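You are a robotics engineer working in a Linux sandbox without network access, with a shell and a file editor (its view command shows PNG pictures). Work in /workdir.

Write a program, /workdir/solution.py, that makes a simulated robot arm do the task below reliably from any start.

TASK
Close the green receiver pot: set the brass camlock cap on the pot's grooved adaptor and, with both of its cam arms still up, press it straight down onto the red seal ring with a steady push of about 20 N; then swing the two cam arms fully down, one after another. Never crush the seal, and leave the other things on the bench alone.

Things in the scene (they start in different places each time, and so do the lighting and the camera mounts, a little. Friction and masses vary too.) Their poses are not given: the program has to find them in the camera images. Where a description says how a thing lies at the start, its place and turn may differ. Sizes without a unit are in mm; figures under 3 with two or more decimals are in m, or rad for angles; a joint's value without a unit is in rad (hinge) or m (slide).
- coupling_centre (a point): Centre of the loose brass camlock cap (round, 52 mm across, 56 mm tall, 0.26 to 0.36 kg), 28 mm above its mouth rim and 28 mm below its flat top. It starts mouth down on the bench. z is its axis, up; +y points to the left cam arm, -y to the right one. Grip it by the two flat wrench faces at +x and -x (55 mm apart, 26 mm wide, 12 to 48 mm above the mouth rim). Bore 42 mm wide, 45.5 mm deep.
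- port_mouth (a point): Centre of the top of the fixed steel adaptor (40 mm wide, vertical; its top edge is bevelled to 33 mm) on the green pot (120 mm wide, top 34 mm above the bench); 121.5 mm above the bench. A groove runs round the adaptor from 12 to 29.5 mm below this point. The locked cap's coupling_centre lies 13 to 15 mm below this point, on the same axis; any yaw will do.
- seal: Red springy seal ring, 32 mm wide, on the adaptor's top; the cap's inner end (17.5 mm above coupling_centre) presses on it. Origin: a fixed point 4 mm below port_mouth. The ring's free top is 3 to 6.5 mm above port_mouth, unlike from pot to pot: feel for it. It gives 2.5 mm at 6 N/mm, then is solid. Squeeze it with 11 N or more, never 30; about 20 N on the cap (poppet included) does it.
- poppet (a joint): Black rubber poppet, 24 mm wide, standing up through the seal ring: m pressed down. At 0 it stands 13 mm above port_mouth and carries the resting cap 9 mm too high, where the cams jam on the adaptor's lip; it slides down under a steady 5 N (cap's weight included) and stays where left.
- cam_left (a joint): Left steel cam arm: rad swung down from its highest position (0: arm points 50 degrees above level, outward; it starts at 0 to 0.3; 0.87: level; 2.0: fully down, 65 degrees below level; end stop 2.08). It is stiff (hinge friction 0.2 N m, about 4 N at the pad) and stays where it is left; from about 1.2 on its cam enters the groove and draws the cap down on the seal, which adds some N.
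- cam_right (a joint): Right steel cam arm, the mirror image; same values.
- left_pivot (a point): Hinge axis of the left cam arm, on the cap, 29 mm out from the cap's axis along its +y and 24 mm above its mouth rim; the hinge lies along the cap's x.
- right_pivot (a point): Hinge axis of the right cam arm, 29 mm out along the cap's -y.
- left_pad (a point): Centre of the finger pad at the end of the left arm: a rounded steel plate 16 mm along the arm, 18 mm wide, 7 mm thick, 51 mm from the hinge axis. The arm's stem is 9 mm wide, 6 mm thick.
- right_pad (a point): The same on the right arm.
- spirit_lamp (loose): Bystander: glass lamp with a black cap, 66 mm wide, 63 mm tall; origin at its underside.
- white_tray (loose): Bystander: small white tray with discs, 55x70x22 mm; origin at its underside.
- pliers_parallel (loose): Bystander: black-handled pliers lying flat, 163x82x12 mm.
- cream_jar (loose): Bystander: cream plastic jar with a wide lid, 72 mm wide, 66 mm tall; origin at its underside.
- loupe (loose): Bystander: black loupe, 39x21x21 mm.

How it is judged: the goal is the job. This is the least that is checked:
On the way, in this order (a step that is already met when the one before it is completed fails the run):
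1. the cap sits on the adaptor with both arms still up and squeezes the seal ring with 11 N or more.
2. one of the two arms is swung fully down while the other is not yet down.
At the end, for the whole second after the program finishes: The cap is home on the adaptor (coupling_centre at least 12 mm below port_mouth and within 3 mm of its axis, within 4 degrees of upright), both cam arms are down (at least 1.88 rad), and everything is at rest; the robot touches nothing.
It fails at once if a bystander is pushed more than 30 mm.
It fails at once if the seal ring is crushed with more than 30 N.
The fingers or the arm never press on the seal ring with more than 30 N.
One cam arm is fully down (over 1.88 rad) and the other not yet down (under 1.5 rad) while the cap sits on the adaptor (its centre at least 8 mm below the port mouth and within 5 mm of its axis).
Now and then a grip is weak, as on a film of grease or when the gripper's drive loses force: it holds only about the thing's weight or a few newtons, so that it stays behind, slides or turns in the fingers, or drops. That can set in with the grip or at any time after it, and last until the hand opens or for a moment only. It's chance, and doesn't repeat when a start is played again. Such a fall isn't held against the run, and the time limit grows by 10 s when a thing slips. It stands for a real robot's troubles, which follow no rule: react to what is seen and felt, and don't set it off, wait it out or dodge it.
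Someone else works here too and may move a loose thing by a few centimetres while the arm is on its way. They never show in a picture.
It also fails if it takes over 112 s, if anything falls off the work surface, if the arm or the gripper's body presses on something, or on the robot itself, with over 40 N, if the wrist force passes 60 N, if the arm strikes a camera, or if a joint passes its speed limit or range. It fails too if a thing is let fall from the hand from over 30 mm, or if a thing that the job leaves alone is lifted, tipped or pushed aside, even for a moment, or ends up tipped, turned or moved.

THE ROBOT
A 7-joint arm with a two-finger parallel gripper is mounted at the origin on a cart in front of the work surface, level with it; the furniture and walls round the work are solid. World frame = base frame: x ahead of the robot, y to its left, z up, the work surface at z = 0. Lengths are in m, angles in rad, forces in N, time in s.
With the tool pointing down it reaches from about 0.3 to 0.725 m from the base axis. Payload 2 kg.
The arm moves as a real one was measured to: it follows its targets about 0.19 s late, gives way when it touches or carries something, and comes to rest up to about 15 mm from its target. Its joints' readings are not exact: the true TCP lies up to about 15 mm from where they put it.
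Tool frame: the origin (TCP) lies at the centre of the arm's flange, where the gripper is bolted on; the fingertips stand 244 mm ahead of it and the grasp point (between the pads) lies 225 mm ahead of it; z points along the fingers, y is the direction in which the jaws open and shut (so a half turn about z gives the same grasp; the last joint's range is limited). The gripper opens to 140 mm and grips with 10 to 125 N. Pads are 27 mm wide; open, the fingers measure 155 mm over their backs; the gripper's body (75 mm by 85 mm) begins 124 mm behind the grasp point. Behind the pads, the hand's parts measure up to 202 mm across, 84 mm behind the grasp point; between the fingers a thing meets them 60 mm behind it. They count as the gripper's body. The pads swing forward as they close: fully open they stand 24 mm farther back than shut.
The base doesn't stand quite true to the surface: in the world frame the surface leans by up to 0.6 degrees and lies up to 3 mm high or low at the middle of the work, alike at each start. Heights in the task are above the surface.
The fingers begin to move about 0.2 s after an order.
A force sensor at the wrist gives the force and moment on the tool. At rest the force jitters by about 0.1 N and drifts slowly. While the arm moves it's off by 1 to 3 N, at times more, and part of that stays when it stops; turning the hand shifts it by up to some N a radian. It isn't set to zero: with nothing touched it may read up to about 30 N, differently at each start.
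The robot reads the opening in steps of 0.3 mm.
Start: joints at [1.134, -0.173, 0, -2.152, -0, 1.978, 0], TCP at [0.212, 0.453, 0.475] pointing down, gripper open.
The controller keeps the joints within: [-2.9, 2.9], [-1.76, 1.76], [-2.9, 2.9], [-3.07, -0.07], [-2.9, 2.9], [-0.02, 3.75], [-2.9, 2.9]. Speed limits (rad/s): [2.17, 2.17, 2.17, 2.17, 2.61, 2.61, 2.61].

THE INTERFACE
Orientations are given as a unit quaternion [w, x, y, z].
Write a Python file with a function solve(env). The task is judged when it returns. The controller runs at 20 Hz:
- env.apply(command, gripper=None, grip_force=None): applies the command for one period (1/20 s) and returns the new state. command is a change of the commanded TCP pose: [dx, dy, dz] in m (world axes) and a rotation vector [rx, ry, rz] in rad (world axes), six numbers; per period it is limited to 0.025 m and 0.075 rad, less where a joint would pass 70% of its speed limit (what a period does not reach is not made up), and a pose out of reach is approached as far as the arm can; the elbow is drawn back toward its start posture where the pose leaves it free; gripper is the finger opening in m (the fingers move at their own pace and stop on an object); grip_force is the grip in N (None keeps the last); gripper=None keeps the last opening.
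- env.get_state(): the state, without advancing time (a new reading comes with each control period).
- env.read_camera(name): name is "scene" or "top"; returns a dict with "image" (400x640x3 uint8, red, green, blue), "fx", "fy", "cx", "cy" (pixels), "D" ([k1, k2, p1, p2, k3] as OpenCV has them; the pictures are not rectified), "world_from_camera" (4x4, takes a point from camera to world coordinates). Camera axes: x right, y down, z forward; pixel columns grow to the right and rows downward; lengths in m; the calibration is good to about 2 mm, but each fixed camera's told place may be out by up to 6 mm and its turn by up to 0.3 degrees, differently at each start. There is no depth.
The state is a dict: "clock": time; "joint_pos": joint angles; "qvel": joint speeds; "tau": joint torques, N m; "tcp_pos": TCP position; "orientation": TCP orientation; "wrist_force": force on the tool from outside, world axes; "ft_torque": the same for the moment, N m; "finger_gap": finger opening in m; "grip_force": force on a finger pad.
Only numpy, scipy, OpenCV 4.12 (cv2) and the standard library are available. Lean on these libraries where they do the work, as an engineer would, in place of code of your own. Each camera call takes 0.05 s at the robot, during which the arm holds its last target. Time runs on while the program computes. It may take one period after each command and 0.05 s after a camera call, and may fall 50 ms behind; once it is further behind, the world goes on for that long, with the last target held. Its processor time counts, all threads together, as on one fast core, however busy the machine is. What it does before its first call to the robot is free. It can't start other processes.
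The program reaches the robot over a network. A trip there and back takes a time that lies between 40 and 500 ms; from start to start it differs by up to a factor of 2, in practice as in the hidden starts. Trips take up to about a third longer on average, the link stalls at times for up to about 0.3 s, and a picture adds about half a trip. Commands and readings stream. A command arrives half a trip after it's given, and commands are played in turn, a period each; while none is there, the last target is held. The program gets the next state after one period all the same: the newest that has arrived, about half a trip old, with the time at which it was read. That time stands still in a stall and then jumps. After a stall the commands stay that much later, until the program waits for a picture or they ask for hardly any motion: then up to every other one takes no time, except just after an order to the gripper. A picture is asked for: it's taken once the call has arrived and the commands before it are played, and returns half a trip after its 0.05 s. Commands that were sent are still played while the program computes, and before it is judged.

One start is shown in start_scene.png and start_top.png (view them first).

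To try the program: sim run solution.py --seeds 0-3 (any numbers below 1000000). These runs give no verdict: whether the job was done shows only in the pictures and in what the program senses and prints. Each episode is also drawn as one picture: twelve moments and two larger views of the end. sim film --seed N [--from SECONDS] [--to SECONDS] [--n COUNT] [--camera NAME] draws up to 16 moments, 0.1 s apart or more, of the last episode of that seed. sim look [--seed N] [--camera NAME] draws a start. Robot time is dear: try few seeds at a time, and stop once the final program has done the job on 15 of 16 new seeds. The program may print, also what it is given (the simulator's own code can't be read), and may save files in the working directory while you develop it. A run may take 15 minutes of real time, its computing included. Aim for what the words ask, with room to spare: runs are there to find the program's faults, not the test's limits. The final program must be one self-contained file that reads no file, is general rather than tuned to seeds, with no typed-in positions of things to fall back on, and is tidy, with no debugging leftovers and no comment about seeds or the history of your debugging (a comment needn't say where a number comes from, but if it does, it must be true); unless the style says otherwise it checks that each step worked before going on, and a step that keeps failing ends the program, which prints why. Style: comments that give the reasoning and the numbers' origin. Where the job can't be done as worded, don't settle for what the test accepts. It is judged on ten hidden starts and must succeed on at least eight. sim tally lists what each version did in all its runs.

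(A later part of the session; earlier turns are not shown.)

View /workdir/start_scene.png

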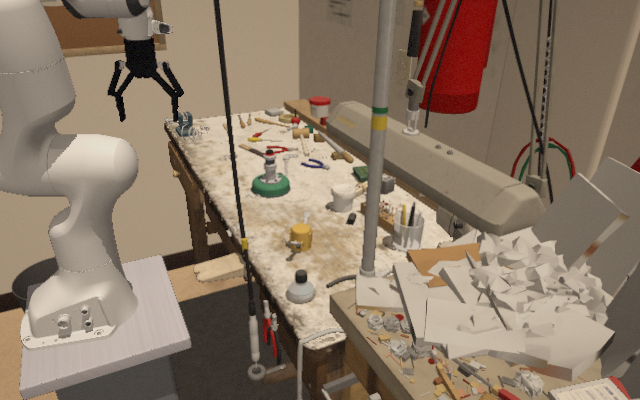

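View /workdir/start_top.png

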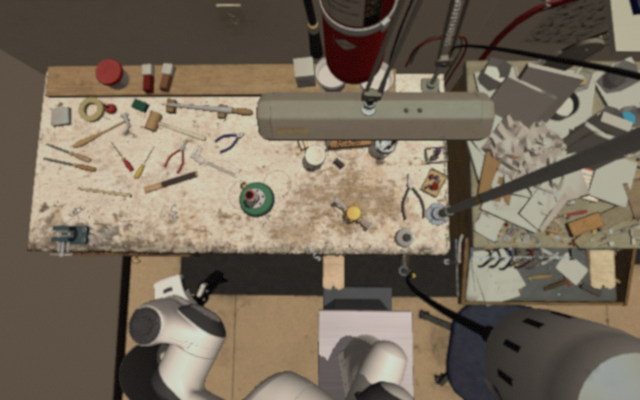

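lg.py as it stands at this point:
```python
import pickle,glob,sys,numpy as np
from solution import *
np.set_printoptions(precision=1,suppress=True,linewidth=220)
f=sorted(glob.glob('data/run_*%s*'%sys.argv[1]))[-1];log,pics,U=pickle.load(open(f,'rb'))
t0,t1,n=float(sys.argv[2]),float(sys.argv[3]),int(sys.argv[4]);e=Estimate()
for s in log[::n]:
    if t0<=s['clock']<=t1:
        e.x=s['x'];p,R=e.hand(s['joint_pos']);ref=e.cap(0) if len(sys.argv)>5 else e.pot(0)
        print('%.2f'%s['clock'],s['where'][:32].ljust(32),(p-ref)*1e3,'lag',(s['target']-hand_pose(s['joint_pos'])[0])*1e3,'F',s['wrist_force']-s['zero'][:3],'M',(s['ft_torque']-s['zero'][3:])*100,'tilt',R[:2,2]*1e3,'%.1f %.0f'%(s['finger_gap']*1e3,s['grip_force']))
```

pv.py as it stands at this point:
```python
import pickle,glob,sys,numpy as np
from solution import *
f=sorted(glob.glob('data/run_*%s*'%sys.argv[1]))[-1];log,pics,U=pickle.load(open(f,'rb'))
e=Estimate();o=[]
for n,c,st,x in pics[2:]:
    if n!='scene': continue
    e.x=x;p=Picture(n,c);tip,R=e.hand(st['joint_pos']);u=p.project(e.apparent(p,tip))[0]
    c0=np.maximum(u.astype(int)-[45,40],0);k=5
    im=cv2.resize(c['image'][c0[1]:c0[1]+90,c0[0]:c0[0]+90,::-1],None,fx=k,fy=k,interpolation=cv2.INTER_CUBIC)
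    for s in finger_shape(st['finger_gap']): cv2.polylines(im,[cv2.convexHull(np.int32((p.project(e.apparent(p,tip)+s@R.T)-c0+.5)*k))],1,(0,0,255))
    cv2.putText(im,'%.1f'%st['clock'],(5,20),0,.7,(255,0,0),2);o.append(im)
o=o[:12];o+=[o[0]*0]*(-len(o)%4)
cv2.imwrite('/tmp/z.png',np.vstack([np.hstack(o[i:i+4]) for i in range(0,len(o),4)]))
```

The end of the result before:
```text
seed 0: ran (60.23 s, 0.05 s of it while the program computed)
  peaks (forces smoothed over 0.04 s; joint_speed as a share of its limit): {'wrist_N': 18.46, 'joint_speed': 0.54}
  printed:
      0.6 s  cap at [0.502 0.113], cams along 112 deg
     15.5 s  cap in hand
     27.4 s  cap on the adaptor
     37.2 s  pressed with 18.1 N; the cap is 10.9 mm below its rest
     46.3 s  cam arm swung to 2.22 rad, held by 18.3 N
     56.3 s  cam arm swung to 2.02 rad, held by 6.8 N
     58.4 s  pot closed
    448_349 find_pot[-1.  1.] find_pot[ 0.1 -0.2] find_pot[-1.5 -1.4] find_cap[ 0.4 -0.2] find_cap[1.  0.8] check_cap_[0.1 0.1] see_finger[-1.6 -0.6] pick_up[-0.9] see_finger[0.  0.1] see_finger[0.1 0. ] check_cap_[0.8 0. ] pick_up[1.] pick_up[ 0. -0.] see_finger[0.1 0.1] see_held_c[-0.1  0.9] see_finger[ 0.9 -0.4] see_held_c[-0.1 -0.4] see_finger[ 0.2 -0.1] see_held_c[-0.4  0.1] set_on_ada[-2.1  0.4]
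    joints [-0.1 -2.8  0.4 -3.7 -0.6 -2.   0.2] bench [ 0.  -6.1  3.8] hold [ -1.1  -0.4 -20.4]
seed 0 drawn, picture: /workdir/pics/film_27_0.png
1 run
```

```bash
cd /workdir; python3 lg.py '' 19 60 4 | cut -c1-175; python3 pv.py ''
```

View /workdir/pics/film_27_0.png

View /tmp/z.png

```text
19.58 steer<descend<let_down           [  2.3  -2.8 161.3] lag [ 0.7 -0.8  4.8] F [ 0.1  0.1 -0.1] M [1.7 1.3 0.2] tilt [12.5 15.4] 53.1 82
19.79 steer<descend<let_down           [  2.3  -2.9 161.3] lag [ 0.6 -0.8  2.6] F [-0.1  0.2  0.1] M [ 2.8  1.1 -0.1] tilt [12.6 15.4] 53.1 82
19.99 steer<descend<let_down           [  2.3  -3.2 160.6] lag [ 0.7 -0.5  1.1] F [0.3 0.1 0.3] M [2.9 1.1 0.5] tilt [11.8 14.4] 53.1 82
20.19 steer<descend<let_down           [  1.9  -3.6 158.7] lag [ 1.1 -0.1  0.8] F [0.  0.3 0.5] M [ 5.   0.4 -0.2] tilt [ 9.2 12.2] 53.1 82
20.39 steer<descend<let_down           [  1.4  -4.  156.7] lag [1.5 0.4 0.6] F [-0.   0.   0.5] M [4.3 0.1 0.2] tilt [ 6.5 10. ] 53.1 82
20.59 steer<descend<let_down           [  1.   -4.4 154.9] lag [1.8 2.  0.2] F [ 0.7  0.  -0. ] M [ 4.9 -1.5 -0.7] tilt [4.2 7.9] 53.1 82
20.79 steer<descend<let_down           [  0.6  -4.7 153.1] lag [ 2.2  3.7 -0.2] F [-0.  -0.1  0.2] M [ 4.6 -3.3 -0.7] tilt [1.8 5.8] 53.1 82
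20.99 steer<descend<let_down           [ -0.6  -4.4 150.9] lag [ 3.5  4.7 -0.1] F [-0.3 -0.2  0.2] M [ 5.8 -3.1 -0.6] tilt [-1.4  3.3] 53.1 82
21.19 steer<descend<let_down           [ -2.2  -3.7 148.4] lag [5.4 5.2 0.1] F [0.1 0.1 0.7] M [ 8.1 -3.9 -0.8] tilt [-4.8  0.6] 53.1 82
21.39 steer<descend<let_down           [ -3.5  -3.2 146.1] lag [7.5 5.7 0.2] F [-0.4  0.5  0.4] M [ 9.  -4.1 -2.2] tilt [-7.9 -1.9] 53.1 82
21.59 steer<descend<let_down           [ -4.2  -2.6 144.2] lag [ 9.2  6.1 -0. ] F [-0.1  0.4 -0.2] M [ 9.9 -7.3 -1.8] tilt [-10.4  -4. ] 53.1 82
21.79 steer<descend<let_down           [ -4.4  -2.2 142.3] lag [10.5  6.5 -0.3] F [0.  0.9 0.2] M [11.4 -6.9 -0.9] tilt [-12.5  -5.8] 53.1 82
21.99 steer<descend<let_down           [ -3.5  -1.4 140.2] lag [10.7  6.4 -0.5] F [-0.2  0.2  0.5] M [ 9.9 -6.1 -1.3] tilt [-11.2  -5.6] 53.1 82
22.19 steer<descend<let_down           [ -2.1  -0.5 138.1] lag [10.1  5.9 -0.6] F [-0.   0.5 -0.1] M [ 9.5 -6.  -0.7] tilt [-8.7 -4.6] 53.1 82
22.39 steer<descend<let_down           [ -0.6   0.5 136.1] lag [ 9.1  5.1 -0.8] F [-0.3  0.6 -0. ] M [10.8 -4.6 -0.8] tilt [-6.  -3.3] 53.1 82
22.59 steer<descend<let_down           [  0.7   1.3 134.2] lag [ 7.9  4.3 -1.1] F [-0.4  0.2  0.6] M [ 8.6 -4.  -0.7] tilt [-3.7 -2.2] 53.1 82
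22.79 steer<descend<let_down           [  1.7   2.  132.4] lag [ 6.7  3.4 -1.4] F [ 0.1  0.2 -0.2] M [ 8.9 -4.3 -1. ] tilt [-2.1 -1.4] 53.1 82
22.98 steer<descend<let_down           [  2.5   2.5 130.6] lag [ 5.6  2.6 -1.9] F [-0.5  0.2 -0. ] M [ 8.3 -1.9 -1.3] tilt [-1.1 -0.9] 53.1 82
23.19 steer<descend<let_down           [  3.2   3.  128.8] lag [ 4.4  1.7 -2.2] F [-0.6 -0.   0.2] M [ 5.  -1.3 -0.5] tilt [-0.5 -0.7] 53.1 82
23.39 steer<descend<let_down           [  3.7   2.2 127.6] lag [ 3.1  2.  -3.2] F [-0.4 -0.2  0.7] M [-14.    2.2  -0.8] tilt [-0.4 -2.2] 53.1 82
23.59 steer<descend<let_down           [  3.8   1.2 126.2] lag [ 2.3  2.8 -4. ] F [ 0.4 -0.8  1.8] M [-27.7   3.3   1.7] tilt [-0.1 -3.4] 53.1 82
23.79 steer<descend<let_down           [  3.4   0.3 124.4] lag [ 2.5  3.7 -4.4] F [ 0.1 -0.3  0.7] M [-10.5  -0.7   0.8] tilt [ 0.2 -4.1] 53.1 82
23.99 steer<let_down<set_on_adaptor    [  2.8   0.3 120.6] lag [ 3.   3.7 -3.2] F [-0.1 -0.4 -0.1] M [-11.6 -10.3   0.4] tilt [ 1.2 -3.5] 53.1 82
24.19 steer<let_down<set_on_adaptor    [  2.8   0.3 118.2] lag [ 3.1  3.7 -3.4] F [ 0.2 -0.5  0.1] M [-13.4 -10.9  -0.1] tilt [ 1.8 -3.2] 53.1 82
24.39 steer<let_down<set_on_adaptor    [  2.8   0.3 115.9] lag [ 3.1  3.7 -3.7] F [ 0.1 -0.5  0.4] M [-11.9 -10.1   0.6] tilt [ 2.2 -3.1] 53.1 82
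24.59 steer<let_down<set_on_adaptor    [  2.8   0.3 113.3] lag [ 3.1  3.6 -3.7] F [ 0.3 -0.1  1.1] M [-10.   -9.   -0.1] tilt [ 2.3 -3.2] 53.1 82
24.79 steer<let_down<set_on_adaptor    [  2.8   0.3 110.7] lag [ 3.1  3.6 -3.7] F [-0.7 -0.4  0.4] M [-8.7 -6.6  0.3] tilt [ 2.3 -3.3] 53.1 82
24.99 steer<let_down<set_on_adaptor    [  2.8   0.3 108.1] lag [ 3.1  3.6 -3.6] F [-0.4 -0.8  0.2] M [-7.7 -7.5  0. ] tilt [ 2.4 -3.3] 53.1 82
25.19 steer<let_down<set_on_adaptor    [  2.8   0.3 105.5] lag [ 3.1  3.6 -3.7] F [ 0.1 -0.5 -0. ] M [-8.3 -7.4  0.7] tilt [ 2.4 -3.4] 53.1 82
25.39 steer<let_down<set_on_adaptor    [  2.8   0.3 102.9] lag [ 3.1  3.6 -3.7] F [-0.  -0.4  0.2] M [-7.5 -7.1  0.8] tilt [ 2.4 -3.5] 53.1 82
25.59 steer<let_down<set_on_adaptor    [  2.8   0.3 100.3] lag [ 3.1  3.6 -3.7] F [ 0.4 -0.6  0.4] M [-8.2 -5.8 -0.7] tilt [ 2.5 -3.6] 53.1 82
25.79 steer<let_down<set_on_adaptor    [ 2.7  0.3 97.7] lag [ 3.1  3.6 -3.7] F [-0.1 -0.3  0.5] M [-6.8 -4.1  0.1] tilt [ 2.5 -3.6] 53.1 82
25.98 steer<let_down<set_on_adaptor    [ 2.8  0.3 97.3] lag [ 3.   3.5 -5.9] F [-1.2 -1.1  3.9] M [-31.1  30.3   1.9] tilt [ 2.7 -3.7] 53.1 82
26.19 steer<let_down<set_on_adaptor    [ 2.8  0.3 97.3] lag [ 2.8  3.3 -8.2] F [-1.6 -1.3  5.2] M [-36.9  39.5   0.9] tilt [ 2.8 -3.8] 53.1 82
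26.39 steer<let_down<set_on_adaptor    [ 2.8  0.3 96.7] lag [ 2.5  3.  -9.5] F [-1.3 -1.6  5.8] M [-35.6  39.3   1.4] tilt [ 3.6 -3.3] 53.1 82
26.59 wait<rest<see_held_cap           [ 2.8  0.4 95.6] lag [ 2.4  2.9 -8.8] F [-1.7 -1.4  5.8] M [-31.   34.7   1.8] tilt [ 5.5 -2. ] 53.1 82
26.78 wait<rest<see_held_cap           [ 2.9  0.4 94.6] lag [ 2.4  2.9 -7.8] F [-1.1 -1.6  5.5] M [-28.   29.    1.7] tilt [ 7.1 -0.9] 53.1 82
27.52 fingers<press_home<run           [ 1.9  0.5 94. ] lag [ 2.3  2.9 -7.5] F [-1.1 -1.2  5.4] M [-26.8  29.4   1.3] tilt [ 8.6 -0.1] 53.1 82
27.73 fingers<press_home<run           [ 1.9  0.5 94. ] lag [ 2.4  2.9 -7.5] F [-1.1 -1.2  5.4] M [-27.4  29.7   0.8] tilt [ 8.6 -0.1] 53.1 82
27.93 fingers<press_home<run           [ 2.3  0.9 92.7] lag [ 1.9  2.5 -6.2] F [-0.7 -0.7  2.8] M [ 6.4  0.7 -0.5] tilt [9.8 0.8] 68.6 0
28.13 move<press_home<run              [ 2.4  1.7 89.6] lag [1.7 1.6 4.5] F [-0.2  0.5  2.8] M [ 8.9  2.6 -0.9] tilt [9.6 0.8] 68.9 0
28.32 move<press_home<run              [ 2.4  1.7 89.1] lag [ 1.6  1.3 24.5] F [-0.2 -0.   2.6] M [7.4 3.  0.5] tilt [9.4 0.6] 68.9 0
28.53 move<press_home<run              [ 3.2  2.3 90.6] lag [ 0.5  0.4 47.3] F [-0.6 -0.5  2.1] M [4.4 5.8 0.3] tilt [11.7  2.3] 68.9 0
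28.73 move<press_home<run              [  7.9   6.  105.1] lag [-4.4 -3.5 52.3] F [-0.7  0.6  1.9] M [5.8 4.5 0.6] tilt [25.4 12.5] 68.9 0
28.93 move<press_home<run              [  8.7   6.5 130.9] lag [-5.3 -4.  34.1] F [0.7 0.6 3.1] M [3.9 6.6 1.6] tilt [29.1 14.2] 68.9 0
29.13 wait<rest<press_home             [  8.7   6.2 153.3] lag [-5.3 -3.8 11.6] F [1.  0.1 3.7] M [4.2 8.9 0.3] tilt [32.8 16.1] 68.9 0
29.33 wait<rest<press_home             [  8.6   6.1 161.8] lag [-5.2 -3.6  3.1] F [-0.1  0.1  3.5] M [3.3 8.7 0.8] tilt [35.3 17.6] 68.9 0
29.53 fingers<press_home<run           [  8.4   5.8 161.8] lag [-5.  -3.4  3.1] F [-0.2  0.5  2.2] M [4.5 8.2 1.8] tilt [34.6 17.1] 68.9 0
29.73 fingers<press_home<run           [  8.4   5.7 161.8] lag [-5.  -3.3  3.1] F [-0.   0.2  2.7] M [4.4 8.2 0.8] tilt [34.5 16.9] 68.9 0
29.93 fingers<press_home<run           [  8.4   5.7 161.8] lag [-5.  -3.3  3.1] F [-0.   0.3  2.4] M [3.7 8.6 1.5] tilt [34.5 16.9] 50.9 0
30.13 fingers<press_home<run           [  8.4   5.7 161.8] lag [-5.  -3.3  3.1] F [-0.2  0.1  2.4] M [2.9 8.8 0.7] tilt [34.5 16.9] 1.6 0
30.32 steer<descend<press_home         [  8.4   5.7 161.8] lag [-5.  -3.3  1.7] F [-0.1 -0.1 -0.1] M [0.2 0.6 0.4] tilt [34.5 16.9] 0.0 0
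30.53 steer<descend<press_home         [  8.4   5.7 161.8] lag [-5.  -3.3 -1.1] F [0.  0.  0.3] M [-0.5 -0.6 -0.2] tilt [34.5 16.9] 0.0 0
30.73 steer<descend<press_home         [  8.4   5.7 161.8] lag [-5.  -3.3 -3.9] F [ 0.  -0.1  0.1] M [-0.   0.9 -0.2] tilt [34.5 16.9] 0.0 0
30.93 steer<descend<press_home         [  8.4   5.7 161.8] lag [-5.  -3.2 -6.7] F [ 0.1 -0.   0.2] M [ 0.8 -0.7  0.1] tilt [34.5 16.8] 0.0 0
31.13 steer<descend<press_home         [  8.1   5.4 160.7] lag [-4.6 -2.9 -8.4] F [ 0.  -0.3  0.4] M [ 1.1 -0.9  0.2] tilt [33.  15.7] 0.0 0
31.33 steer<descend<press_home         [  7.    4.5 158. ] lag [-3.6 -2.1 -8.5] F [0.1 0.  0.6] M [ 1.8 -1.9  0.4] tilt [29.  12.6] 0.0 0
31.53 steer<descend<press_home         [  5.9   3.6 155.2] lag [-3.1 -1.7 -8.5] F [0.2 0.1 0.7] M [ 3.9 -1.5  0.1] tilt [24.9  9.4] 0.0 0
31.73 steer<descend<press_home         [  4.8   2.7 152.7] lag [-3.1 -1.7 -8.8] F [0.1 0.4 0.9] M [ 3.4 -3.7 -0.9] tilt [21.2  6.5] 0.0 0
31.93 steer<descend<press_home         [  3.8   1.8 150.2] lag [-3.  -1.5 -9.1] F [-0.2  0.1 -0.1] M [ 4.6 -4.7 -0.3] tilt [17.5  3.7] 0.0 0
32.13 steer<descend<press_home         [  3.    0.6 147.3] lag [-2.8 -0.8 -9. ] F [-0.2  0.1  0.5] M [ 4.3 -6.2 -0.9] tilt [13.4  0.4] 0.0 0
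32.33 steer<press_home<run             [  2.3  -0.4 144.6] lag [-2.1  0.3 -9.1] F [-0.2 -0.3 -0.1] M [ 6.2 -6.  -1.6] tilt [ 9.5 -2.6] 0.0 0
32.53 steer<press_home<run             [  1.8  -1.2 142.7] lag [ -1.6   1.  -10. ] F [0.2 0.6 1.8] M [ 23.8 -17.1  -1.1] tilt [ 6.8 -4.8] 0.0 1
32.73 steer<press_home<run             [  1.8  -1.2 142.7] lag [ -1.6   1.  -12.7] F [0.  0.4 2.4] M [ 23.  -18.4  -1.4] tilt [ 6.7 -4.9] 0.0 1
32.93 steer<press_home<run             [  1.8  -1.2 142.2] lag [ -1.6   1.  -15.1] F [-0.3 -0.1  3.2] M [14.8 -7.9 -0.9] tilt [ 6.5 -5. ] -0.0 1
33.13 steer<press_home<run             [  1.8  -1.1 140.2] lag [ -1.6   1.  -15.9] F [0.2 0.5 3.2] M [11.8 -5.9 -0.5] tilt [ 6.  -5.3] -0.0 2
33.33 steer<press_home<run             [  1.8  -1.1 137.5] lag [ -1.6   0.9 -16. ] F [0.1 0.3 3.7] M [11.  -5.8 -1.6] tilt [ 5.9 -5.3] -0.0 2
33.53 steer<press_home<run             [  1.9  -1.1 136.4] lag [ -1.7   1.  -17.6] F [-0.5 -0.3  5.9] M [-2.7 13.2  0.5] tilt [ 5.9 -5.3] -0.0 3
33.73 steer<press_home<run             [  1.9  -1.1 136.1] lag [ -1.7   1.  -19.7] F [-0.9 -0.5  7.4] M [-17.6  26.   -0.6] tilt [ 6.3 -5. ] -0.0 4
33.93 steer<press_home<run             [  1.9  -1.1 135.8] lag [ -1.8   0.9 -21.5] F [-1.5 -1.1  9.1] M [-28.8  41.    0.7] tilt [ 6.6 -4.7] -0.0 4
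34.13 steer<press_home<run             [  1.9  -1.2 135.5] lag [ -2.1   0.7 -23.1] F [-1.9 -1.4 10.5] M [-36.   55.9  -0.4] tilt [ 6.9 -4.5] -0.0 5
34.33 steer<press_home<run             [  1.9  -1.2 135.2] lag [ -2.4   0.4 -24.4] F [-2.  -1.5 11.6] M [-46.4  67.3   0.7] tilt [ 7.1 -4.3] -0.0 6
34.53 steer<press_home<run             [  1.9  -1.2 135. ] lag [ -2.9   0.1 -25.5] F [-2.5 -2.  13.2] M [-53.8  77.    1.1] tilt [ 7.4 -4.1] -0.0 6
34.73 steer<press_home<run             [  1.9  -1.2 134.8] lag [ -3.4  -0.4 -26.4] F [-2.5 -2.2 14.4] M [-60.8  86.5   1. ] tilt [ 7.6 -4. ] -0.0 7
34.93 steer<press_home<run             [  1.9  -1.2 134.6] lag [ -4.   -0.8 -27.1] F [-2.6 -2.  15.3] M [-65.4  95.8   1.6] tilt [ 7.8 -3.8] -0.0 7
35.13 steer<press_home<run             [  1.9  -1.2 134.4] lag [ -4.7  -1.4 -27.6] F [-2.6 -2.3 16.2] M [-70.3 100.5   1.3] tilt [ 7.9 -3.6] -0.0 8
35.33 steer<press_home<run             [  1.9  -1.2 134.4] lag [ -5.3  -1.9 -28.2] F [-3.  -2.2 16.5] M [-66.8  98.2   1.4] tilt [ 8.8 -3. ] -0.0 8
35.52 steer<press_home<run             [  1.9  -1.2 134.3] lag [ -6.   -2.4 -28.6] F [-2.8 -2.3 17. ] M [-63.1  97.3   1.9] tilt [10.2 -1.9] -0.0 8
35.73 steer<press_home<run             [  1.8  -1.2 134.3] lag [ -6.6  -2.9 -29.1] F [-2.7 -2.  17.2] M [-55.   93.2   1.4] tilt [11.8 -0.6] -0.0 8
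35.93 steer<press_home<run             [  1.8  -1.2 134.3] lag [ -7.2  -3.4 -29.5] F [-2.9 -1.7 17.1] M [-51.3  88.7   1.3] tilt [13.3  0.5] -0.0 8
36.13 steer<press_home<run             [  1.7  -1.2 134.2] lag [ -7.8  -3.8 -29.9] F [-2.7 -1.8 17.5] M [-47.7  84.6   1.2] tilt [14.8  1.7] -0.0 8
36.33 steer<press_home<run             [  1.7  -1.3 134.2] lag [ -8.4  -4.2 -30.2] F [-2.3 -1.4 17.7] M [-44.8  79.2   0.6] tilt [16.1  2.8] -0.0 9
36.52 steer<press_home<run             [  1.7  -1.3 134.2] lag [ -8.9  -4.5 -30.5] F [-2.1 -1.4 17.6] M [-43.5  72.4   1.3] tilt [17.4  3.8] -0.0 9
36.73 steer<press_home<run             [  1.6  -1.3 134.2] lag [ -9.3  -4.8 -30.9] F [-2.2 -0.9 17.8] M [-40.6  68.1   0.3] tilt [18.7  4.8] -0.0 9
36.93 steer<press_home<run             [  1.6  -1.3 134.2] lag [ -9.8  -5.  -31.2] F [-1.9 -0.7 17.7] M [-37.7  62.5   0.1] tilt [19.8  5.6] -0.0 9
37.13 steer<press_home<run             [  1.6  -1.3 134.1] lag [-10.2  -5.2 -31.4] F [-1.8 -1.2 17.9] M [-38.   58.7  -0. ] tilt [20.8  6.4] -0.0 9
37.33 move<swing_cam<<genexpr>         [  1.6  -1.3 134.1] lag [ -9.8  -5.  -27.1] F [-1.7 -1.  18.2] M [-36.7  54.1  -0.4] tilt [21.7  7.1] -0.0 9
37.53 move<swing_cam<<genexpr>         [  1.6  -1.3 134.1] lag [-6.6 -3.2  1.3] F [-1.5 -1.2 18.3] M [-34.3  50.8   0.3] tilt [22.6  7.8] -0.0 9
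37.73 move<swing_cam<<genexpr>         [  1.6  -1.2 134.3] lag [-3.4 -1.3 29.5] F [-0.5 -0.6 12.4] M [-15.   11.6  -0.6] tilt [23.1  8.2] -0.0 6
37.93 move<swing_cam<<genexpr>         [  1.7  -1.2 137. ] lag [-3.  -6.4 30.7] F [-0.5 -0.2  0.6] M [ 3.2 -4.  -0.9] tilt [24.   8.8] -0.0 0
38.13 move<swing_cam<<genexpr>         [  2.2  -1.4 150.5] lag [ -4.  -37.8  14.4] F [-1.1 -0.3  0.4] M [ 2.9 -4.4 -0.2] tilt [16.8  2.6] -0.0 0
38.33 move<swing_cam<<genexpr>         [  5.2  -1.7 164. ] lag [ -7.3 -57.   -0.9] F [0.5 1.  1.2] M [12.8  1.2 -0.5] tilt [21.7  5.7] -0.0 0
38.53 wait<rest<swing_cam              [  7.7 -22.7 162.8] lag [ -9.8 -36.    0.3] F [-0.2  0.4  1.4] M [12.3 -4.4 -0.5] tilt [15.6 -1.3] -0.0 0
38.73 wait<rest<swing_cam              [  7.  -51.3 159.9] lag [-9.2 -7.3  3.2] F [ 0.5 -0.9 -0.5] M [-10.8 -10.7  -0.3] tilt [ 4.4 -9. ] -0.0 0
38.93 rest<swing_cam<<genexpr>         [  4.1 -57.5 161.3] lag [-6.3 -1.1  1.8] F [0.1 0.1 0.1] M [ 6.  -7.1 -0.9] tilt [ 3.8 -8.6] -0.0 0
39.13 steer<swing_cam<<genexpr>        [  3.4 -57.5 161.5] lag [-5.8 -1.1  0.3] F [ 0.1  0.5 -0.1] M [ 3.6 -1.5 -0.8] tilt [ 3.8 -8.5] -0.0 0
39.33 steer<swing_cam<<genexpr>        [  3.1 -57.4 161.3] lag [-6.1 -1.3 -4.4] F [-0.1  0.5  0.1] M [ 3.7 -1.1 -0.9] tilt [ 3.5 -8.7] -0.0 0
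39.53 steer<swing_cam<<genexpr>        [  2.5 -57.3 160.9] lag [-6.1 -1.4 -8.8] F [ 0.   0.4 -0. ] M [ 4.3 -3.  -0.6] tilt [ 2.7 -9.2] -0.0 0
39.73 steer<swing_cam<<genexpr>        [ -0.3 -58.6 158. ] lag [ -3.5  -1.1 -10.1] F [ 0.5 -0.1  0.3] M [ 2.6 -2.2 -0. ] tilt [ -2.5 -12.6] -0.0 0
39.93 steer<swing_cam<<genexpr>        [ -2.3 -59.3 153.8] lag [-1.  -3.7 -9. ] F [0.2 0.1 0.5] M [ 4.  -2.9 -1.1] tilt [ -3.7 -13.3] -0.0 0
40.13 steer<swing_cam<<genexpr>        [ -3.5 -60.  149.9] lag [ 1.1 -6.  -8.4] F [-0.3  0.2 -0.4] M [ 4.7 -1.9 -0.2] tilt [ -3.3 -13. ] -0.0 0
40.33 steer<swing_cam<<genexpr>        [ -3.7 -62.3 146.6] lag [ 2.3 -6.6 -9.1] F [ 0.2  0.1 -0.6] M [ 3.5 -2.4 -0.9] tilt [ -3.4 -13. ] -0.0 0
40.53 steer<swing_cam<<genexpr>        [ -2.3 -64.6 144.3] lag [  1.9  -6.9 -10.8] F [0.3 0.5 1.3] M [18.8 -1.5 -0.7] tilt [ -1.2 -11.4] -0.0 0
40.73 steer<swing_cam<<genexpr>        [ -1.3 -67.  141.9] lag [  1.5  -6.8 -12.7] F [-0.3  0.3  1.4] M [23.8  2.5 -1.2] tilt [  0.2 -10.4] -0.0 1
40.93 steer<swing_cam<<genexpr>        [  0.2 -67.6 140.7] lag [  0.3  -8.1 -16. ] F [-1.1  1.7  3.4] M [46.6 26.7 -1.4] tilt [ 4.  -7.9] -0.0 2
41.13 steer<swing_cam<<genexpr>        [  0.4 -69.5 138.2] lag [  0.2  -7.8 -18.1] F [-1.1  1.5  3.5] M [39.3 27.3 -0.8] tilt [ 4.8 -7.4] -0.0 2
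41.33 steer<swing_cam<<genexpr>        [  0.5 -72.1 134.5] lag [  0.2  -6.5 -19. ] F [-0.4  1.3  3.1] M [40.1 20.2 -0.5] tilt [ 5.9 -6.6] -0.0 2
41.53 steer<swing_cam<<genexpr>        [  0.6 -74.2 130.5] lag [  0.1  -5.3 -19.8] F [-0.6  0.7  3.4] M [30.4 19.1 -0.9] tilt [ 6.8 -6. ] -0.0 2
41.73 steer<swing_cam<<genexpr>        [  0.7 -76.3 126.1] lag [  0.1  -3.8 -20.1] F [-0.6  0.6  3.3] M [19.6 18.4 -0.9] tilt [ 6.5 -6.2] -0.0 2
41.92 steer<swing_cam<<genexpr>        [  0.7 -77.9 121.4] lag [ -0.   -2.4 -20.3] F [-0.1 -0.4  3.7] M [ 9.8 15.7  0.3] tilt [ 6.  -6.7] -0.0 2
42.13 steer<swing_cam<<genexpr>        [  0.8 -79.2 116.3] lag [ -0.1  -0.8 -20.1] F [-0.2 -0.6  3.1] M [ 1.8 14.8  0.8] tilt [ 5.4 -7.2] -0.0 2
42.33 steer<swing_cam<<genexpr>        [  0.8 -80.1 111.5] lag [ -0.1   0.9 -19.9] F [-0.4 -1.1  3.3] M [-6.  15.8  1.2] tilt [ 4.9 -7.7] -0.0 2
42.53 steer<swing_cam<<genexpr>        [  0.7 -80.5 106.6] lag [ -0.    2.6 -19.6] F [-1.1 -0.9  4.1] M [-15.2  18.4   0. ] tilt [ 4.4 -8.1] -0.0 2
42.73 steer<swing_cam<<genexpr>        [  0.8 -80.5 103.1] lag [ -0.1   4.5 -20.4] F [-0.4 -1.   4.7] M [-25.   22.1  -0.3] tilt [ 4.3 -8.3] -0.0 2
42.93 steer<swing_cam<<genexpr>        [  0.8 -80.2  99.4] lag [ -0.1   6.6 -20.7] F [-0.8 -1.1  4.8] M [-42.3  23.7  -0.1] tilt [ 4.2 -8.5] -0.0 3
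43.13 steer<swing_cam<<genexpr>        [  0.7 -79.5  95.2] lag [ -0.1   8.6 -20.3] F [-0.7 -1.9  4.9] M [-53.7  21.1   1.8] tilt [ 3.5 -9. ] -0.0 3
43.33 steer<swing_cam<<genexpr>        [  0.7 -78.2  90.7] lag [ -0.   10.6 -19.2] F [-0.4 -1.9  5.5] M [-60.8  19.5   0.2] tilt [ 2.6 -9.7] -0.0 3
43.53 steer<swing_cam<<genexpr>        [  0.6 -76.4  86.5] lag [  0.1  12.4 -17.9] F [-0.7 -2.2  4.8] M [-66.4  16.8   1.8] tilt [  2.1 -10. ] -0.0 3
43.73 steer<swing_cam<<genexpr>        [  0.4 -74.4  82.8] lag [  0.3  14.3 -16.6] F [-0.9 -1.7  5. ] M [-68.5  11.9   0.5] tilt [ 2.3 -9.8] -0.0 3
43.88 steer<swing_cam<<genexpr>        [  0.3 -72.8  80.4] lag [  0.5  16.9 -16.1] F [ 0.2 -2.9  4.8] M [-72.6   6.6   0.8] tilt [ 2.7 -9.4] -0.0 3
44.12 steer<swing_cam<<genexpr>        [  0.1 -69.8  76.8] lag [  0.8  16.  -13.5] F [ 0.3 -2.6  4.9] M [-78.8  -6.2   0.7] tilt [ 3.9 -8.2] -0.0 3
44.33 steer<swing_cam<<genexpr>        [ -0.1 -67.9  75. ] lag [  1.2  18.4 -13.5] F [-0.5 -3.   4.1] M [-88.  -11.2   0.3] tilt [ 4.4 -7.6] 0.0 3
44.52 steer<swing_cam<<genexpr>        [ -0.2 -66.2  73.5] lag [  1.5  21.  -14. ] F [ 0.7 -2.8  4.2] M [-97.   -9.8   0.2] tilt [ 3.4 -8. ] -0.0 3
44.73 steer<swing_cam<<genexpr>        [ -0.3 -63.5  71.5] lag [  1.8  22.6 -13.9] F [-0.1 -3.5  4. ] M [-106.9   -3.     0.4] tilt [ 1.5 -8.7] -0.0 3
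44.93 steer<swing_cam<<genexpr>        [ -0.5 -60.2  69.5] lag [  2.3  23.7 -13.8] F [ 0.5 -3.1  4.1] M [-115.7   -1.1    1. ] tilt [-0.2 -9.4] -0.0 3
45.13 steer<swing_cam<<genexpr>        [ -0.7 -56.4  67.7] lag [  2.8  24.3 -14. ] F [-0.6 -4.7  5.3] M [-124.7    3.7    2.1] tilt [ -1.6 -10.1] -0.0 3
45.33 steer<swing_cam<<genexpr>        [ -0.2 -54.8  66.8] lag [  2.6  26.9 -15. ] F [-1.4 -6.8  7.7] M [-219.4   54.5    3.4] tilt [ -1.1 -11.8] -0.0 4
45.52 steer<swing_cam<<genexpr>        [ -0.  -54.5  66.7] lag [  2.7  29.5 -16.1] F [-2.2 -9.   9.4] M [-283.5   76.     4.5] tilt [  0.3 -13.8] -0.0 5
45.73 steer<swing_cam<<genexpr>        [  0.5 -54.2  66.4] lag [  2.2  30.5 -16.6] F [ -2.9 -10.5  11.5] M [-351.6   99.4    5.1] tilt [  2.6 -17.1] -0.0 7
45.93 steer<swing_cam<<genexpr>        [  1.  -54.   66.3] lag [  1.8  30.5 -16.6] F [ -3.3 -11.4  12.4] M [-392.3  108.8    5. ] tilt [  4.3 -19.4] -0.0 7
46.13 steer<swing_cam<<genexpr>        [  1.1 -53.9  66.3] lag [  1.6  30.4 -16.8] F [ -3.6 -12.2  13.2] M [-410.   124.     4.3] tilt [  4.9 -20.8] -0.0 8
46.33 move<swing_cam<<genexpr>         [  1.1 -53.9  66.3] lag [  1.5  29.9 -16.6] F [ -3.8 -12.3  13.3] M [-413.4  122.9    5.2] tilt [  4.9 -21.3] -0.0 8
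46.53 move<swing_cam<<genexpr>         [  1.1 -53.9  66.3] lag [  0.5  21.2 -11.4] F [ -3.7 -12.6  13.2] M [-416.2  121.9    4.5] tilt [  4.9 -21.4] -0.0 8
46.73 move<swing_cam<<genexpr>         [  1.1 -53.9  66.2] lag [-1.3  6.6 -2.5] F [ -3.4 -12.2  13.2] M [-405.   119.3    4.3] tilt [  4.8 -21.5] -0.0 8
46.93 move<swing_cam<<genexpr>         [  1.5 -54.4  66.3] lag [-3.  -3.9  4. ] F [-3.  -7.   9.7] M [-240.9  110.8    3.5] tilt [  5.  -21.5] -0.0 5
47.13 move<swing_cam<<genexpr>         [  2.7 -55.4  67.3] lag [-4.4 -4.3  7.3] F [-0.5 -1.1  2.9] M [-37.4  14.8   1.2] tilt [  6.6 -20.9] -0.0 1
47.33 move<swing_cam<<genexpr>         [  3.9 -57.7  68.3] lag [-5.4 -1.1 29.8] F [0.1 0.  0.3] M [-3.3  1.9  0.4] tilt [  8.  -20.6] -0.0 0
47.53 move<swing_cam<<genexpr>         [  5.  -58.4  71.2] lag [-6.3  1.2 61.7] F [-0.  -0.6 -1.5] M [3.9 5.1 1.6] tilt [ 12.2 -18.1] -0.0 0
47.73 move<swing_cam<<genexpr>         [  6.2 -57.9  87.5] lag [-7.2  1.7 73.3] F [-0.2  0.4 -1.5] M [0.4 6.4 0.6] tilt [ 20.4 -13.1] -0.0 0
47.93 move<swing_cam<<genexpr>         [  6.8 -58.2 123. ] lag [-7.7  3.2 45. ] F [1.8 0.8 0.2] M [3.4 3.8 1.8] tilt [ 22.7 -13. ] -0.0 0
48.13 move<swing_cam<<genexpr>         [  8.1 -58.  156.1] lag [-9.2 20.1 11. ] F [ 0.1 -0.3  1. ] M [2.  8.5 2.4] tilt [29.5 -9.6] -0.0 0
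48.33 move<swing_cam<<genexpr>         [  8.3 -56.7 166.8] lag [-9.8 52.1 -1.1] F [ 0.9 -0.6  0.6] M [-0.6  1.7  1.1] tilt [34.1 -6.7] -0.0 0
48.53 move<swing_cam<<genexpr>         [  5.  -45.  167.2] lag [-6.7 75.5 -3.1] F [-1.6 -1.6  0.1] M [-11.9   9.    1. ] tilt [35.2 -3.8] -0.0 0
48.73 move<swing_cam<<genexpr>         [  1.7 -13.8 167.8] lag [-3.7 66.4 -4.5] F [ 0.6 -2.1 -1.1] M [-2.3  8.6  1.7] tilt [37.   0.6] -0.0 0
48.93 wait<rest<swing_cam              [ -0.9  23.3 166.1] lag [-1.  32.3 -3. ] F [ 0.6 -0.8 -0.6] M [6.2 9.5 1.5] tilt [34.   4.9] -0.0 0
49.13 wait<rest<swing_cam              [ -0.9  48.2 163.2] lag [-0.9  7.4 -0. ] F [-0.6  1.2  0.6] M [11.7  9.6  0.4] tilt [29.2  6.5] -0.0 0
49.33 rest<swing_cam<<genexpr>         [  1.3  54.2 161.3] lag [-3.1  1.4  1.9] F [0.5 0.5 0.3] M [-0.2  0.5  1. ] tilt [26.3  5.5] -0.0 0
49.53 steer<swing_cam<<genexpr>        [  1.8  54.6 161.8] lag [-3.6  1.1  0.2] F [-0.1 -0.6  0.3] M [-3.   0.6  0.7] tilt [25.9  5.3] -0.0 0
49.73 steer<swing_cam<<genexpr>        [  2.   54.5 162. ] lag [-4.1  1.7 -4.8] F [ 0.2 -0.4  0.2] M [-3.4  1.2  0.4] tilt [26.   5.3] -0.0 0
49.93 steer<swing_cam<<genexpr>        [  2.3  54.1 161.6] lag [-4.7  2.8 -9.2] F [ 0.2 -0.4  0. ] M [-3.5 -0.8  0.1] tilt [25.6  4.7] -0.0 0
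50.12 steer<swing_cam<<genexpr>        [  1.4  53.7 158.6] lag [ -4.2   4.8 -10.6] F [ 0.1 -0.1 -0.1] M [-2.7 -1.8 -0.2] tilt [22.1  1.3] -0.0 0
50.33 steer<swing_cam<<genexpr>        [ -0.1  53.3 153.8] lag [-2.7  9.6 -8.9] F [-0.2 -0.3 -0.1] M [ 0.2 -2.5  0.8] tilt [16.2 -4.1] -0.0 0
50.53 steer<swing_cam<<genexpr>        [ -1.9  53.4 149.6] lag [-0.6 13.8 -8.1] F [-0.6 -0.2 -0.7] M [-0.2 -4.4 -1. ] tilt [11.1 -8.9] -0.0 0
50.73 steer<swing_cam<<genexpr>        [ -4.7  55.2 146.1] lag [ 3.2 15.7 -7.9] F [-0.1 -0.2  0.4] M [ 0.2 -4.2 -1.3] tilt [  6.8 -12.6] -0.0 0
50.93 steer<swing_cam<<genexpr>        [ -6.   58.4 143.1] lag [ 5.2 14.3 -6.6] F [-0.6 -0.3 -0.2] M [ 2.4 -4.7 -1.4] tilt [  4.3 -14.6] -0.0 0
51.13 steer<swing_cam<<genexpr>        [ -5.6  61.1 140.3] lag [ 6.4 14.7 -7.2] F [-0.5 -1.1  0.3] M [-12.4  -2.8   0.8] tilt [  3.  -15.6] -0.0 0
51.33 steer<swing_cam<<genexpr>        [ -4.2  62.4 139.3] lag [ 6.4 16.4 -9.8] F [ 0.3 -1.   0.5] M [-18.   -5.1  -0.2] tilt [  3.1 -15.8] 0.0 0
51.53 steer<swing_cam<<genexpr>        [ -3.   63.5 137.7] lag [  6.3  17.9 -12.1] F [-0.2 -1.9  1.6] M [-50.9  -1.4   0.9] tilt [  2.6 -16.8] 0.0 1
51.73 steer<swing_cam<<genexpr>        [ -1.5  64.7 136. ] lag [  5.5  18.9 -14.3] F [-0.5 -2.7  2.5] M [-71.1   8.4   1.5] tilt [  2.1 -17.7] 0.0 2
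51.93 steer<swing_cam<<genexpr>        [ -1.2  66.6 133. ] lag [  5.7  19.  -15.4] F [-1.3 -2.8  1.8] M [-73.2  13.6   1.6] tilt [  0.2 -19.6] 0.0 2
52.13 steer<swing_cam<<genexpr>        [ -0.7  68.8 129. ] lag [  5.7  18.4 -15.5] F [-0.9 -2.9  2.8] M [-72.3  15.7   1.8] tilt [ -0.8 -20.5] 0.0 2
52.33 steer<swing_cam<<genexpr>        [ -0.3  70.7 124.8] lag [  5.5  17.8 -15.6] F [-0.9 -2.8  2.5] M [-73.7  19.2   0.7] tilt [ -1.5 -21.1] -0.0 2
52.53 steer<swing_cam<<genexpr>        [  0.1  72.3 120.7] lag [  5.4  17.3 -15.9] F [-0.8 -3.4  2.8] M [-78.9  18.7   0.9] tilt [ -2.  -21.7] -0.0 2
52.73 steer<swing_cam<<genexpr>        [  0.4  73.4 116.8] lag [  5.2  16.7 -16.3] F [-0.7 -2.6  2.3] M [-83.4  19.1   1.1] tilt [ -2.3 -22.2] -0.0 2
52.93 steer<swing_cam<<genexpr>        [  0.7  74.3 112.4] lag [  5.   15.8 -16.4] F [-0.8 -3.5  3.2] M [-87.   20.5   1.4] tilt [ -2.8 -22.9] -0.0 2
53.13 steer<swing_cam<<genexpr>        [  1.1  74.8 108.4] lag [  4.6  14.7 -16.6] F [-0.8 -3.   3.6] M [-91.6  25.6   2. ] tilt [ -3.3 -23.7] -0.0 2
53.33 steer<swing_cam<<genexpr>        [  1.5  75.2 104.8] lag [  4.1  13.3 -17.2] F [-1.1 -3.2  4.2] M [-102.9   30.8   -0.8] tilt [ -3.7 -24.4] -0.0 2
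53.52 steer<swing_cam<<genexpr>        [  2.1  75.3 103. ] lag [  3.2  11.5 -19.2] F [-1.3 -3.7  5.8] M [-113.5   41.5   -0.5] tilt [ -3.2 -24.4] -0.0 3
53.73 steer<swing_cam<<genexpr>        [  2.8  75.4 101.6] lag [  2.1   9.4 -21.3] F [-1.7 -3.7  6.1] M [-117.5   48.9   -0.6] tilt [ -2.5 -24.2] -0.0 3
53.92 steer<swing_cam<<genexpr>        [ 3.6 75.2 98.9] lag [  0.7   7.  -21.8] F [-1.3 -3.7  6.6] M [-116.4   49.6   -0.8] tilt [ -2.5 -24.5] -0.0 3
54.13 steer<swing_cam<<genexpr>        [ 4.2 74.8 95.7] lag [ -0.6   4.6 -21.3] F [-1.5 -3.7  7. ] M [-103.5   55.1   -0.1] tilt [ -1.5 -23.8] -0.0 3
54.33 steer<swing_cam<<genexpr>        [ 4.2 74.  92.8] lag [ -1.4   2.1 -20.6] F [-1.6 -2.6  7. ] M [-89.6  57.2  -2.5] tilt [  0.2 -22.3] -0.0 3
54.53 steer<swing_cam<<genexpr>        [ 4.2 73.  89.9] lag [ -2.3  -0.2 -19.8] F [-1.7 -1.7  7.6] M [-78.4  57.4  -1.4] tilt [  1.9 -21.1] -0.0 3
54.73 steer<swing_cam<<genexpr>        [ 4.3 71.7 87. ] lag [ -3.2  -2.3 -19.1] F [-2.2 -1.8  8. ] M [-72.7  57.3  -2.2] tilt [  3.2 -20.2] -0.0 3
54.93 steer<swing_cam<<genexpr>        [ 4.5 70.5 84.4] lag [ -4.3  -4.3 -18.6] F [-1.7 -1.3  7.8] M [-53.5  62.1  -3.8] tilt [  4.8 -19.3] -0.0 3
55.12 steer<swing_cam<<genexpr>        [ 4.8 69.8 81.7] lag [ -5.5  -7.2 -18.2] F [-1.5 -1.2  7.6] M [-29.1  51.7  -2.7] tilt [  7.4 -17. ] -0.0 3
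55.33 steer<swing_cam<<genexpr>        [ 5.1 69.  78.7] lag [ -6.8 -10.2 -17.3] F [-1.2 -0.6  7.8] M [-6.4 43.5 -1.7] tilt [ 10.3 -14.6] 0.0 3
55.53 steer<swing_cam<<genexpr>        [ 5.3 67.7 76.1] lag [ -8.  -13.  -16.7] F [-0.9 -0.   7.5] M [ 9.7 35.5 -2.1] tilt [ 13.  -12.5] 0.0 3
55.73 steer<swing_cam<<genexpr>        [ 5.3 65.7 74.2] lag [ -9.1 -15.3 -16.8] F [-0.6  0.4  7.2] M [28.4 27.6 -1. ] tilt [ 16.1 -10.5] 0.0 3
55.93 steer<swing_cam<<genexpr>        [ 5.2 63.6 72.7] lag [-10.2 -17.5 -17.3] F [-0.7  1.   7.3] M [45.6 16.4 -1.1] tilt [19.6 -7.9] -0.0 3
56.13 steer<swing_cam<<genexpr>        [ 5.2 61.5 71.1] lag [-11.2 -19.6 -17.7] F [-0.4  1.6  6.9] M [68.3  3.8  1. ] tilt [23.4 -5.2] -0.0 3
56.33 move<swing_cam<<genexpr>         [ 5.1 59.4 69.3] lag [-11.8 -20.3 -17. ] F [0.4 2.3 6.4] M [88.4 -7.6  1.9] tilt [26.9 -2.8] -0.0 3
56.53 move<swing_cam<<genexpr>         [ 5.  57.7 67.3] lag [-8.4 -9.7 -7. ] F [0.4 3.4 8.1] M [122.9  -3.8   2.7] tilt [30.1  1.5] 0.0 3
56.73 move<swing_cam<<genexpr>         [ 4.8 57.6 67.5] lag [-3.9  2.6  3.9] F [0.8 4.2 7.2] M [159.2 -20.2   3.9] tilt [34.   7.9] 0.0 3
56.93 move<run<solve                   [ 5.1 58.  68. ] lag [-2.8  5.9  7.5] F [-0.4  3.   3.9] M [108.6  15.4   1.6] tilt [34.8  8.9] 0.0 2
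57.13 move<run<solve                   [ 5.9 58.9 70.8] lag [-3.6  3.8 21.6] F [-0.3  0.6  0.1] M [25.9  3.9  1.7] tilt [33.8  7.9] 0.0 0
57.33 move<run<solve                   [ 6.4 60.  75.4] lag [-4.2  0.6 49.6] F [ 0.  -0.7  0.3] M [-0.8  2.1  0.1] tilt [29.6  3.7] 0.0 0
57.53 move<run<solve                   [ 7.6 60.8 81.4] lag [-5.4 -2.4 78.2] F [ 0.1 -0.7 -0.2] M [-2.4  2.2  1.7] tilt [25.6 -0.4] 0.0 0
57.73 move<run<solve                   [  9.1  61.6 102.9] lag [-7.  -4.7 78.6] F [-0.9 -0.6 -0. ] M [ 0.4 -2.1 -0.6] tilt [21.8 -5.1] 0.0 0
57.93 wait<rest<run                    [  9.2  61.1 140.7] lag [-7.1 -4.4 43.7] F [0.8 0.4 0.3] M [ 0.6 -1.6 -0.6] tilt [23.5 -4.9] 0.0 0
58.13 wait<rest<run                    [  8.4  59.8 172.9] lag [-6.3 -3.1 11.5] F [-0.3 -0.3  1.2] M [-2.4  3.3  0.5] tilt [28.  -1.8] 0.0 0
58.33 rest<run<solve                   [  8.1  59.4 183.4] lag [-5.9 -2.7  1. ] F [-0.3 -0.3  1. ] M [-2.3  3.5 -0.1] tilt [30.8  0.5] 0.0 0
```

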